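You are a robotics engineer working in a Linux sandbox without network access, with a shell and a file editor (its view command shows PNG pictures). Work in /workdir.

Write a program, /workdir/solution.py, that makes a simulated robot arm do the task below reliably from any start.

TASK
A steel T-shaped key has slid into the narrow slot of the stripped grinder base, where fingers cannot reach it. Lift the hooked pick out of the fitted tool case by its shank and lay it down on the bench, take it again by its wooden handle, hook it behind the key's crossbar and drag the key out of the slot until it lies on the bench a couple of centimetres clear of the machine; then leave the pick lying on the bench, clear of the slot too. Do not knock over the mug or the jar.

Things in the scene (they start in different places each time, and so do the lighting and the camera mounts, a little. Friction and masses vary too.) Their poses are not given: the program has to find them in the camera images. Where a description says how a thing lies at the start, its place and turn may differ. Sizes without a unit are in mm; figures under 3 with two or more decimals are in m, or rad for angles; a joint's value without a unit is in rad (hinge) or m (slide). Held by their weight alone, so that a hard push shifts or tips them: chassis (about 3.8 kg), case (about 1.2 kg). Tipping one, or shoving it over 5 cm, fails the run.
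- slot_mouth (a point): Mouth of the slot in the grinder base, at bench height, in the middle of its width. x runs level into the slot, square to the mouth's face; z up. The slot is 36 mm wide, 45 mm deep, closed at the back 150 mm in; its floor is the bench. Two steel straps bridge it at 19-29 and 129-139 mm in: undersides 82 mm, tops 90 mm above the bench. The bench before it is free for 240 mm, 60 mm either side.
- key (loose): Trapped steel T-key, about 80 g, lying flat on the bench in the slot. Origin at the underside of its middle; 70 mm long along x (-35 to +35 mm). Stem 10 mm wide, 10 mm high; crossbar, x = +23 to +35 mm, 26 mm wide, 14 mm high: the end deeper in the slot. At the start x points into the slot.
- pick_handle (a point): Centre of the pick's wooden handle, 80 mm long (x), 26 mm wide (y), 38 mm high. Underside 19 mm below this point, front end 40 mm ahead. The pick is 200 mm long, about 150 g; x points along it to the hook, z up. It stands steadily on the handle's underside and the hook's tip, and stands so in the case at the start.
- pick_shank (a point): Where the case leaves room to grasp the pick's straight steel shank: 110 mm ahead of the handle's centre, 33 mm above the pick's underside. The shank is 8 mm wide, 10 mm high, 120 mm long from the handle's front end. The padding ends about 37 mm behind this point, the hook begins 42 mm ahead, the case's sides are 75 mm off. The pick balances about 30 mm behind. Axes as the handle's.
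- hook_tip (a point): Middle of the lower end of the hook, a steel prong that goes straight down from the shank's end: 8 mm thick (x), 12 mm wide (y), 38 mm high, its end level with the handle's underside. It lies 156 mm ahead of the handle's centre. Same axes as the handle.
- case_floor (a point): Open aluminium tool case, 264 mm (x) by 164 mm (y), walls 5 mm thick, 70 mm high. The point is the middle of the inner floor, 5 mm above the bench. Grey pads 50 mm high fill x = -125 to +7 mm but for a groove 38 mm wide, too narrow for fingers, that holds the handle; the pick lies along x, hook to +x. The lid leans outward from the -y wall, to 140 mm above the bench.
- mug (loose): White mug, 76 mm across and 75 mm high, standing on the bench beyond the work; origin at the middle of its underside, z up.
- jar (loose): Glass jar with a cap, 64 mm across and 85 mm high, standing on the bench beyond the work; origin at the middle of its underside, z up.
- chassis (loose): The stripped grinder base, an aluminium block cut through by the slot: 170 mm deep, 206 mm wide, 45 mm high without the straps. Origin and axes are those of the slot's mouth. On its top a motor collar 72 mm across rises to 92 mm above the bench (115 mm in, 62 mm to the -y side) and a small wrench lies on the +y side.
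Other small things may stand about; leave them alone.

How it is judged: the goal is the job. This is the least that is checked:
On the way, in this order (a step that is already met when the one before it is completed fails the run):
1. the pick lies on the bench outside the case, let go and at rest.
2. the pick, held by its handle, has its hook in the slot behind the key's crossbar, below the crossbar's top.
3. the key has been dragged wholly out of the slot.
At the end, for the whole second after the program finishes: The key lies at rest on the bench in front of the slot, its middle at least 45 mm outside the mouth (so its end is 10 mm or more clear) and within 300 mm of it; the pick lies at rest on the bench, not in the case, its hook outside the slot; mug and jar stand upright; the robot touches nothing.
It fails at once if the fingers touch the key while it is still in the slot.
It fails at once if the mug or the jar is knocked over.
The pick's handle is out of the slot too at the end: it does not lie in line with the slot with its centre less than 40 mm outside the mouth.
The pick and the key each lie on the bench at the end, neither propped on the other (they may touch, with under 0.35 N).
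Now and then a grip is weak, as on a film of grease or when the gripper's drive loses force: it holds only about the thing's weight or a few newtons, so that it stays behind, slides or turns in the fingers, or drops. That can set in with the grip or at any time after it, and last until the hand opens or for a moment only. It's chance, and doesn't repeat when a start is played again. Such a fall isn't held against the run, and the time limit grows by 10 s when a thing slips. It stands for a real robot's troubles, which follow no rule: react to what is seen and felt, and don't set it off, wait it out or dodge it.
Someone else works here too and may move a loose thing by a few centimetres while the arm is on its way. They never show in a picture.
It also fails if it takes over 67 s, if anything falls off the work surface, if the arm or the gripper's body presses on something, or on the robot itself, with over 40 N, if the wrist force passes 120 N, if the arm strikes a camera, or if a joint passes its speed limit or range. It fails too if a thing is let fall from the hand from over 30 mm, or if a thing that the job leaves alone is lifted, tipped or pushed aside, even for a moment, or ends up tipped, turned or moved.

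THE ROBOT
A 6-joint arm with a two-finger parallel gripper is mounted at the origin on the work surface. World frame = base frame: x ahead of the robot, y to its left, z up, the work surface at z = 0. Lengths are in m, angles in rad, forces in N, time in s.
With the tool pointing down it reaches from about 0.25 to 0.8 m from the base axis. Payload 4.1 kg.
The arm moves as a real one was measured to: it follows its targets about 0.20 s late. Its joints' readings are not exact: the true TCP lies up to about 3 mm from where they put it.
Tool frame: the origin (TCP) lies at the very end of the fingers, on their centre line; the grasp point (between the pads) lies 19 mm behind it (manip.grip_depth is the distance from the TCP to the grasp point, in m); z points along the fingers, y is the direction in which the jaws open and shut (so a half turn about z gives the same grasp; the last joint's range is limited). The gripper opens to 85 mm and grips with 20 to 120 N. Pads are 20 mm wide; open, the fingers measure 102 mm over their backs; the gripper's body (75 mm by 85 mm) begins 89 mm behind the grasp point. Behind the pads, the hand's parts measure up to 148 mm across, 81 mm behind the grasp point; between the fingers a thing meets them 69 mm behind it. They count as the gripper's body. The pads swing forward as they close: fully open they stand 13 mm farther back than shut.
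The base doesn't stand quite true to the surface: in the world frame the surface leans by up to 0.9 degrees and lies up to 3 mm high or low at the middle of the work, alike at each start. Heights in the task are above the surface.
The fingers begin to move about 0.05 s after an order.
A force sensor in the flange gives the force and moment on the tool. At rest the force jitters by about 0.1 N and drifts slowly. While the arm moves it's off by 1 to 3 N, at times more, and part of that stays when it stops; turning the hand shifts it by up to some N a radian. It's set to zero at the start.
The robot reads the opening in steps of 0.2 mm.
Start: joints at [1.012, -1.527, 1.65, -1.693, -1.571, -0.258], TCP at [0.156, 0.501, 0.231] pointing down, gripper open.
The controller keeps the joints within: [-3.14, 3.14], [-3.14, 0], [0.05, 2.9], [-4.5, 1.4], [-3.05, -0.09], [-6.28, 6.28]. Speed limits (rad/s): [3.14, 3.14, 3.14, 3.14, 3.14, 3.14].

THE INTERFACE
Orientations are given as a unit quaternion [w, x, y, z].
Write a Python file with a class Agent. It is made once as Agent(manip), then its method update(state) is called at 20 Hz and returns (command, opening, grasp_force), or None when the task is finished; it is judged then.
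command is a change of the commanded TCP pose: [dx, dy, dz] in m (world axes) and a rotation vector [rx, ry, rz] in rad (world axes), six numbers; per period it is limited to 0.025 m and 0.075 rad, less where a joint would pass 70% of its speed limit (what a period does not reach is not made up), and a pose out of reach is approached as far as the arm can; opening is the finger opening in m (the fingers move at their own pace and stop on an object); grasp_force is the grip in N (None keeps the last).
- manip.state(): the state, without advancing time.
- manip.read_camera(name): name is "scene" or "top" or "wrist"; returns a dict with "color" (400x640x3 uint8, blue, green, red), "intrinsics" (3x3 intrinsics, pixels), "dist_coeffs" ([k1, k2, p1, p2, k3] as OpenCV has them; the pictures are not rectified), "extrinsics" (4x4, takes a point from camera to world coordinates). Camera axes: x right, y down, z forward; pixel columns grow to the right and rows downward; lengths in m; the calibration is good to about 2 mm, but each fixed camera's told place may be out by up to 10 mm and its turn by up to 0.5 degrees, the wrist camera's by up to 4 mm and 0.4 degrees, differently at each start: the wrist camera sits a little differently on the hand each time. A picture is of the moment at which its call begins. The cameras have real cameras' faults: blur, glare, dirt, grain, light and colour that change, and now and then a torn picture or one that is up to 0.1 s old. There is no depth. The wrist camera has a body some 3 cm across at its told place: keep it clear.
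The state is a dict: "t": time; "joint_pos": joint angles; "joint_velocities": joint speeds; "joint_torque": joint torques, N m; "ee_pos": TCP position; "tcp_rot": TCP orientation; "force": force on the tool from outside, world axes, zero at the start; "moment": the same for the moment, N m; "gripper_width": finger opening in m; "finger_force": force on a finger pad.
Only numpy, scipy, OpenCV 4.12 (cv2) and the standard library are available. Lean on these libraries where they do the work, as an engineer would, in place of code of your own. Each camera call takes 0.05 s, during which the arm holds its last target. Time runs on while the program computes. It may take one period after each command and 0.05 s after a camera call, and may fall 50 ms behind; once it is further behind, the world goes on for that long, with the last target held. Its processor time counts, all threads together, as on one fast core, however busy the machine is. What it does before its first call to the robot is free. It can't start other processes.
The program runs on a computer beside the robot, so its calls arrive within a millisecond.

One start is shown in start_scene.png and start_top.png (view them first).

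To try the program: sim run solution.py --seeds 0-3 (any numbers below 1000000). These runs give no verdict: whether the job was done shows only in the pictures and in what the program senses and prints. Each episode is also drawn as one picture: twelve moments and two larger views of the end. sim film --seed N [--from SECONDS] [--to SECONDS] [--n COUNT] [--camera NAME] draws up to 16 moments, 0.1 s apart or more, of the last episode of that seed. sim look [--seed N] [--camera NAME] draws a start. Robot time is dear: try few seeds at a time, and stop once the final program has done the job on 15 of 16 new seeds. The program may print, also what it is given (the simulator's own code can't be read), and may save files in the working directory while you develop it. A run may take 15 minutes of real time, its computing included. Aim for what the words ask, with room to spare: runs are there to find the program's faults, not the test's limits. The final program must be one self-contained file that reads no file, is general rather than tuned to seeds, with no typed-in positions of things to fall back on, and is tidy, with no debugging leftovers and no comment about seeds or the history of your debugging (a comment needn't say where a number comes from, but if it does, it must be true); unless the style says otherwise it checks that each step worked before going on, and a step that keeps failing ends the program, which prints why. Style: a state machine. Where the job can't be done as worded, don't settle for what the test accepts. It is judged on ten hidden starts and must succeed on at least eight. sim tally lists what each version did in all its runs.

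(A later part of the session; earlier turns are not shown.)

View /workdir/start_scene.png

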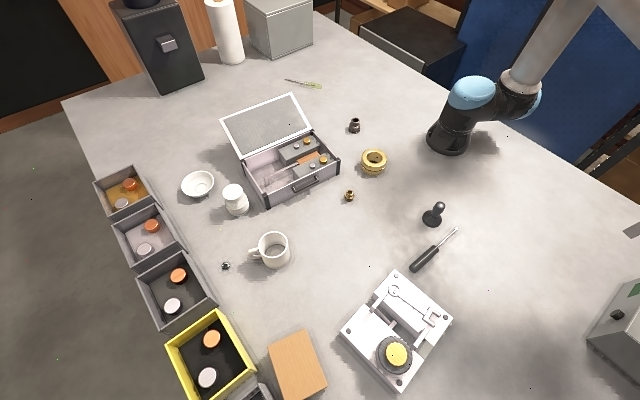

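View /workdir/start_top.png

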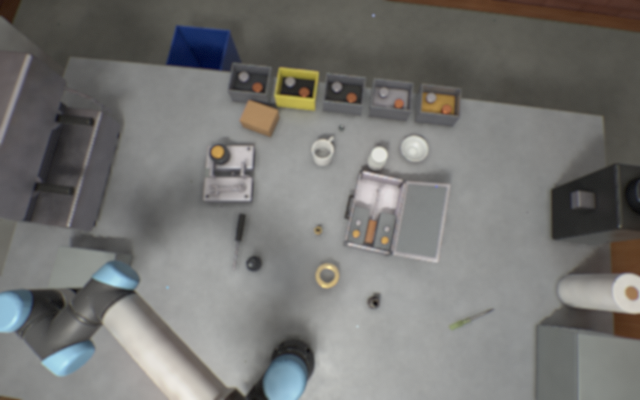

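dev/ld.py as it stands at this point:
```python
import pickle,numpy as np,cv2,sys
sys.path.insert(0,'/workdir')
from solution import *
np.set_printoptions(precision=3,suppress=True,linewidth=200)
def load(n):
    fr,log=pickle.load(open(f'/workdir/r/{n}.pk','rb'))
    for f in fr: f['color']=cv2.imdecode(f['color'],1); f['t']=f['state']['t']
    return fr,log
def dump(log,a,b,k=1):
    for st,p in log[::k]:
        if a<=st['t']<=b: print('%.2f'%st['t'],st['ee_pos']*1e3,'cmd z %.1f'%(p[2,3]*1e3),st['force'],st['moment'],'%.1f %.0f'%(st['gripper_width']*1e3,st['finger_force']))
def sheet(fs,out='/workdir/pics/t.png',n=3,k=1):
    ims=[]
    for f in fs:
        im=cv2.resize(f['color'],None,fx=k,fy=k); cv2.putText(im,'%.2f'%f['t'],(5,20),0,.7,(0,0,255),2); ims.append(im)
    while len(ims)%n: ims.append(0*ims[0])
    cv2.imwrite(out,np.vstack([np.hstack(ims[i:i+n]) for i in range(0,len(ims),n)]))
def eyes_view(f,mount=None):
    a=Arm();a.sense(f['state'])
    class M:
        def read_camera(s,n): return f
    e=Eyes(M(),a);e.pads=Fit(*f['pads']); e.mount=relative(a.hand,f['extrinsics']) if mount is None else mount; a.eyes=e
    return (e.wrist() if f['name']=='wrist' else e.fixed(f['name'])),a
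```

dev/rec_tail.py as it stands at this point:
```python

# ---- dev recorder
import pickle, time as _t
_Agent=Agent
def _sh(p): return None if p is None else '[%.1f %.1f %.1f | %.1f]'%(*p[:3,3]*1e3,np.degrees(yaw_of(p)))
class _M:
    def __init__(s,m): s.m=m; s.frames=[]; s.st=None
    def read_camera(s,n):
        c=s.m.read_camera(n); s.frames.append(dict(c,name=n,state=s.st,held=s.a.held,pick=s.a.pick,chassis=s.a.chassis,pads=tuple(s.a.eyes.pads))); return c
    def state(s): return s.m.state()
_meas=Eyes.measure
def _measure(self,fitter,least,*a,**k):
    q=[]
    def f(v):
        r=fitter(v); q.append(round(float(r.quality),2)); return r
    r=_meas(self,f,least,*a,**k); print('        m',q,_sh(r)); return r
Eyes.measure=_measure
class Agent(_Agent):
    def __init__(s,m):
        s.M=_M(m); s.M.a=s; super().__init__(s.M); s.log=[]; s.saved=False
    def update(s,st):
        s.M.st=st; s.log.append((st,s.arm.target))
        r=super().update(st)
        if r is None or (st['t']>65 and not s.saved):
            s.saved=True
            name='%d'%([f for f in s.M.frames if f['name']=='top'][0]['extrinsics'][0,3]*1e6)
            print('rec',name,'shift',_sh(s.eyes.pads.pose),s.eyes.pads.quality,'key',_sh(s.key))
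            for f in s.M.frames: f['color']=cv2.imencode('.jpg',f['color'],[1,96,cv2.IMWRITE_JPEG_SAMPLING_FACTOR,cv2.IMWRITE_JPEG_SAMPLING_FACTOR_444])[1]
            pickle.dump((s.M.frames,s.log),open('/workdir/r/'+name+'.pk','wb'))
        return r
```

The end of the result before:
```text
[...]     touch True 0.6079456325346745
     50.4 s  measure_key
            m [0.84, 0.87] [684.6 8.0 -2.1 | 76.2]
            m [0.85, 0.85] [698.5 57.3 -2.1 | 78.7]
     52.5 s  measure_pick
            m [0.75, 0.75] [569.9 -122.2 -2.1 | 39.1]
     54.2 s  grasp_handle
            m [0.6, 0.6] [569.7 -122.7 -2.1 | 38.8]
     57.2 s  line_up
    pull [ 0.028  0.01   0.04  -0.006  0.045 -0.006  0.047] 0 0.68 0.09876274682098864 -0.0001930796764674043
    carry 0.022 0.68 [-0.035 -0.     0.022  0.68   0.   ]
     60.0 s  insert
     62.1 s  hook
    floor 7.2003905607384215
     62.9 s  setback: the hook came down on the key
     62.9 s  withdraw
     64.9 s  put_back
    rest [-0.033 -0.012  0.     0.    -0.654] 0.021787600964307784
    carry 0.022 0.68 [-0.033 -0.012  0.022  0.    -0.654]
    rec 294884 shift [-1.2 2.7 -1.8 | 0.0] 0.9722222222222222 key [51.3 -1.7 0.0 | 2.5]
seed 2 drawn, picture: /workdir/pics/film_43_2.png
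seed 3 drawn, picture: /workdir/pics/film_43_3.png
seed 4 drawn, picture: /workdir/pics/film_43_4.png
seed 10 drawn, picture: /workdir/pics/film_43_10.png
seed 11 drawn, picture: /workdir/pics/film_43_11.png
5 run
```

```bash
cd /workdir; python3 - <<'E'
import sys; sys.path.insert(0,'dev')
from ld import *
fr,log=load('297414'); dump(log,24.0,25.1); print(); dump(log,20,24,6)
print();fr,log=load('313668'); dump(log,22.6,23.7)
fr,log=load('325989'); w=[f for f in fr if f['name']=='wrist' and 49<f['t']<53.2]
sheet([w[0],w[-5],w[-1]])
E
python3 - <<'E'
s=open('/workdir/dev/rec_tail.py').read()
s=s.replace("for f in s.M.frames: f['color']=cv2.imencode","for f in s.M.frames: f['color']=f['color'] if f['color'].ndim<3 else cv2.imencode")
open('/workdir/dev/rec_tail.py','w').write(s)
E
sim film --seed 11 --from 24 --to 33 --n 12
```

View /workdir/pics/t.png

View /workdir/pics/film_43_11.png

```text
24.03 [510.557  63.312  56.328] cmd z 54.3 [-0.308 -0.547 -1.954] [ 0.305 -0.098 -0.001] 23.2 59
24.08 [511.051  65.064  55.54 ] cmd z 54.3 [ 0.124 -0.329 -0.84 ] [ 0.28  -0.097  0.003] 23.2 59
24.13 [511.396  66.24   55.03 ] cmd z 54.3 [ 0.638 -0.402 -0.927] [ 0.269 -0.075 -0.006] 23.2 59
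24.23 [511.764  67.497  54.507] cmd z 54.3 [ 0.99  -0.058 -0.95 ] [ 0.252 -0.064 -0.002] 23.2 59
24.28 [511.855  67.803  54.378] cmd z 54.7 [ 0.278 -0.78  -1.462] [ 0.245 -0.046 -0.008] 23.2 59
24.33 [511.895  67.965  54.342] cmd z 55.9 [ 0.137 -0.949 -1.138] [ 0.225 -0.053 -0.006] 23.2 59
24.38 [511.933  68.161  54.468] cmd z 57.4 [-0.048 -1.264 -1.333] [ 0.172 -0.048 -0.017] 23.2 59
24.43 [512.003  68.459  54.9  ] cmd z 58.8 [-0.05  -1.052 -1.322] [ 0.173 -0.055 -0.003] 23.2 59
24.48 [512.124  69.     55.57 ] cmd z 60.2 [-0.446 -0.817 -1.2  ] [ 0.22  -0.051 -0.004] 23.2 59
24.53 [512.332  69.781  56.538] cmd z 61.5 [-0.345 -1.281 -0.6  ] [ 0.284 -0.083 -0.024] 23.2 59
24.58 [512.569  70.756  57.607] cmd z 62.5 [ 0.054 -0.93  -1.607] [ 0.338 -0.109 -0.001] 23.2 59
24.63 [512.858  71.868  58.72 ] cmd z 62.8 [-0.046 -0.635 -1.617] [ 0.434 -0.127 -0.001] 23.2 59
24.68 [513.185  73.001  59.774] cmd z 62.8 [ 0.506  0.127 -2.353] [ 0.523 -0.145  0.004] 23.2 59
24.73 [513.474  73.973  60.634] cmd z 62.8 [-0.273 -0.519 -2.401] [ 0.576 -0.171 -0.017] 23.2 59
24.78 [513.709  74.662  61.35 ] cmd z 60.6 [ 0.014  0.317 -1.408] [ 0.601 -0.174 -0.002] 23.2 59
24.83 [513.823  75.069  61.553] cmd z 60.6 [ 0.091  0.596 -1.432] [ 0.687 -0.191 -0.025] 23.2 59
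24.88 [513.75   74.931  61.343] cmd z 60.6 [ 0.128 -0.108 -1.037] [ 0.564 -0.174 -0.015] 23.2 59
24.93 [513.591  74.628  61.091] cmd z 60.6 [-0.002 -0.5   -1.49 ] [ 0.513 -0.156 -0.023] 23.2 59
24.98 [513.495  74.37   60.904] cmd z 60.6 [ 0.244 -0.576 -1.356] [ 0.52  -0.145 -0.013] 23.2 59
25.03 [513.444  74.198  60.782] cmd z 60.6 [ 0.157 -0.417 -1.957] [ 0.508 -0.137 -0.   ] 23.2 59
25.08 [513.416  74.095  60.691] cmd z 59.9 [ 0.356 -0.061 -2.068] [ 0.495 -0.134 -0.008] 23.2 59

20.08 [554.082 -65.262  25.007] cmd z 28.3 [-0.353  0.195 -1.78 ] [-0.122 -0.008  0.002] 23.2 59
20.43 [553.784 -65.257  30.443] cmd z 46.7 [ 0.473  0.021 -2.25 ] [-0.18  -0.033  0.018] 23.2 59
20.73 [551.827 -58.957  64.27 ] cmd z 97.8 [-0.584  0.893 -1.975] [0.329 0.075 0.007] 23.2 59
21.03 [546.653 -39.022 109.243] cmd z 127.4 [ 0.202  2.834 -0.97 ] [1.053 0.265 0.001] 23.2 59
21.33 [544.566 -28.717 126.005] cmd z 127.7 [-0.064  1.7   -1.401] [ 1.21   0.315 -0.006] 23.2 59
21.63 [532.98  -30.109 126.877] cmd z 127.7 [-0.456  0.838 -1.216] [ 1.244  0.161 -0.005] 23.2 59
21.93 [499.739 -29.93  126.462] cmd z 127.7 [ 0.745 -0.733 -1.684] [ 1.239 -0.164 -0.022] 23.2 59
22.28 [485.564 -27.837 127.466] cmd z 127.7 [ 0.536  0.259 -0.85 ] [ 1.193 -0.324 -0.007] 23.2 59
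22.68 [490.938  -6.589 127.563] cmd z 127.7 [ 0.361  0.351 -1.041] [ 1.181 -0.344  0.002] 23.2 59
23.08 [497.84   19.281 117.265] cmd z 100.6 [ 0.505  1.098 -1.453] [ 1.119 -0.337  0.002] 23.2 59
23.48 [499.837  27.039  83.157] cmd z 68.9 [ 0.267 -0.512 -0.929] [ 0.575 -0.171 -0.031] 23.2 59
23.88 [507.964  54.175  60.79 ] cmd z 54.6 [ 0.025 -0.094 -0.864] [ 0.315 -0.106 -0.011] 23.2 59

22.62 [557.408 181.294  11.654] cmd z 10.4 [ 0.519  0.246 -1.091] [-0.083  0.006  0.01 ] 23.2 59
22.68 [557.43  181.296  11.316] cmd z 9.9 [ 0.858  0.193 -1.335] [-0.1    0.004 -0.006] 23.2 59
22.73 [557.437 181.297  10.952] cmd z 9.5 [ 0.855  0.301 -1.064] [-0.08   0.002  0.017] 23.2 59
22.77 [557.439 181.3    10.562] cmd z 9.1 [ 0.573  0.702 -0.831] [-0.09   0.001 -0.001] 23.2 59
22.82 [557.44  181.3    10.163] cmd z 8.6 [ 0.63   0.435 -1.323] [-0.081  0.003  0.015] 23.2 59
22.88 [557.44  181.297   9.743] cmd z 8.2 [ 1.199 -0.343 -1.217] [-0.111 -0.016  0.007] 23.2 59
22.93 [557.441 181.301   9.316] cmd z 7.7 [ 1.18  -0.27  -1.394] [-0.097 -0.009  0.004] 23.2 59
22.98 [557.439 181.297   8.887] cmd z 7.3 [ 1.153 -0.045 -1.074] [-0.079 -0.006  0.01 ] 23.2 59
23.02 [557.46 181.31   8.47] cmd z 6.9 [ 1.244  0.429 -0.198] [-0.048 -0.009  0.01 ] 23.2 59
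23.07 [557.603 181.307   8.227] cmd z 6.4 [-1.327 -0.717  8.194] [-0.203  0.635  0.037] 23.2 60
23.12 [557.846 181.302   8.165] cmd z 8.2 [-2.883 -0.718 13.421] [-0.333  1.15   0.055] 23.2 60
23.18 [557.981 181.298   8.18 ] cmd z 8.2 [-2.703 -1.167 12.335] [-0.315  1.071  0.043] 23.2 60
23.23 [557.97  181.294   8.234] cmd z 8.2 [-0.711 -0.753  7.681] [-0.211  0.403  0.04 ] 23.2 60
23.27 [557.941 181.296   8.263] cmd z 8.2 [ 0.655 -0.358  4.528] [-0.109 -0.083  0.051] 23.2 60
23.32 [557.908 181.297   8.281] cmd z 8.2 [0.773 0.044 3.058] [-0.053 -0.181 -0.001] 23.2 59
23.38 [557.854 181.304   8.294] cmd z 8.2 [ 0.734 -0.146  2.359] [-0.031 -0.19  -0.026] 23.2 59
23.43 [557.8   181.303   8.294] cmd z 9.6 [ 0.784 -0.094  2.006] [-0.009 -0.17  -0.026] 23.2 59
23.48 [557.647 181.301   8.343] cmd z 10.9 [ 0.243 -0.064 -0.005] [-0.001 -0.044 -0.021] 23.2 59
23.52 [557.523 181.297   8.654] cmd z 12.2 [ 0.621  0.212 -0.749] [-0.051 -0.021  0.002] 23.2 59
23.57 [557.451 181.283   9.294] cmd z 12.2 [ 0.844 -0.324 -1.535] [-0.108  0.008  0.003] 23.2 59
23.62 [557.447 181.29   10.095] cmd z 12.2 [ 0.336  0.249 -1.36 ] [-0.075  0.03   0.008] 23.2 59
23.68 [557.476 181.296  10.785] cmd z 12.2 [-0.359 -0.207 -1.528] [-0.095  0.048  0.005] 23.2 59
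picture: /workdir/pics/part_0_11.png
```

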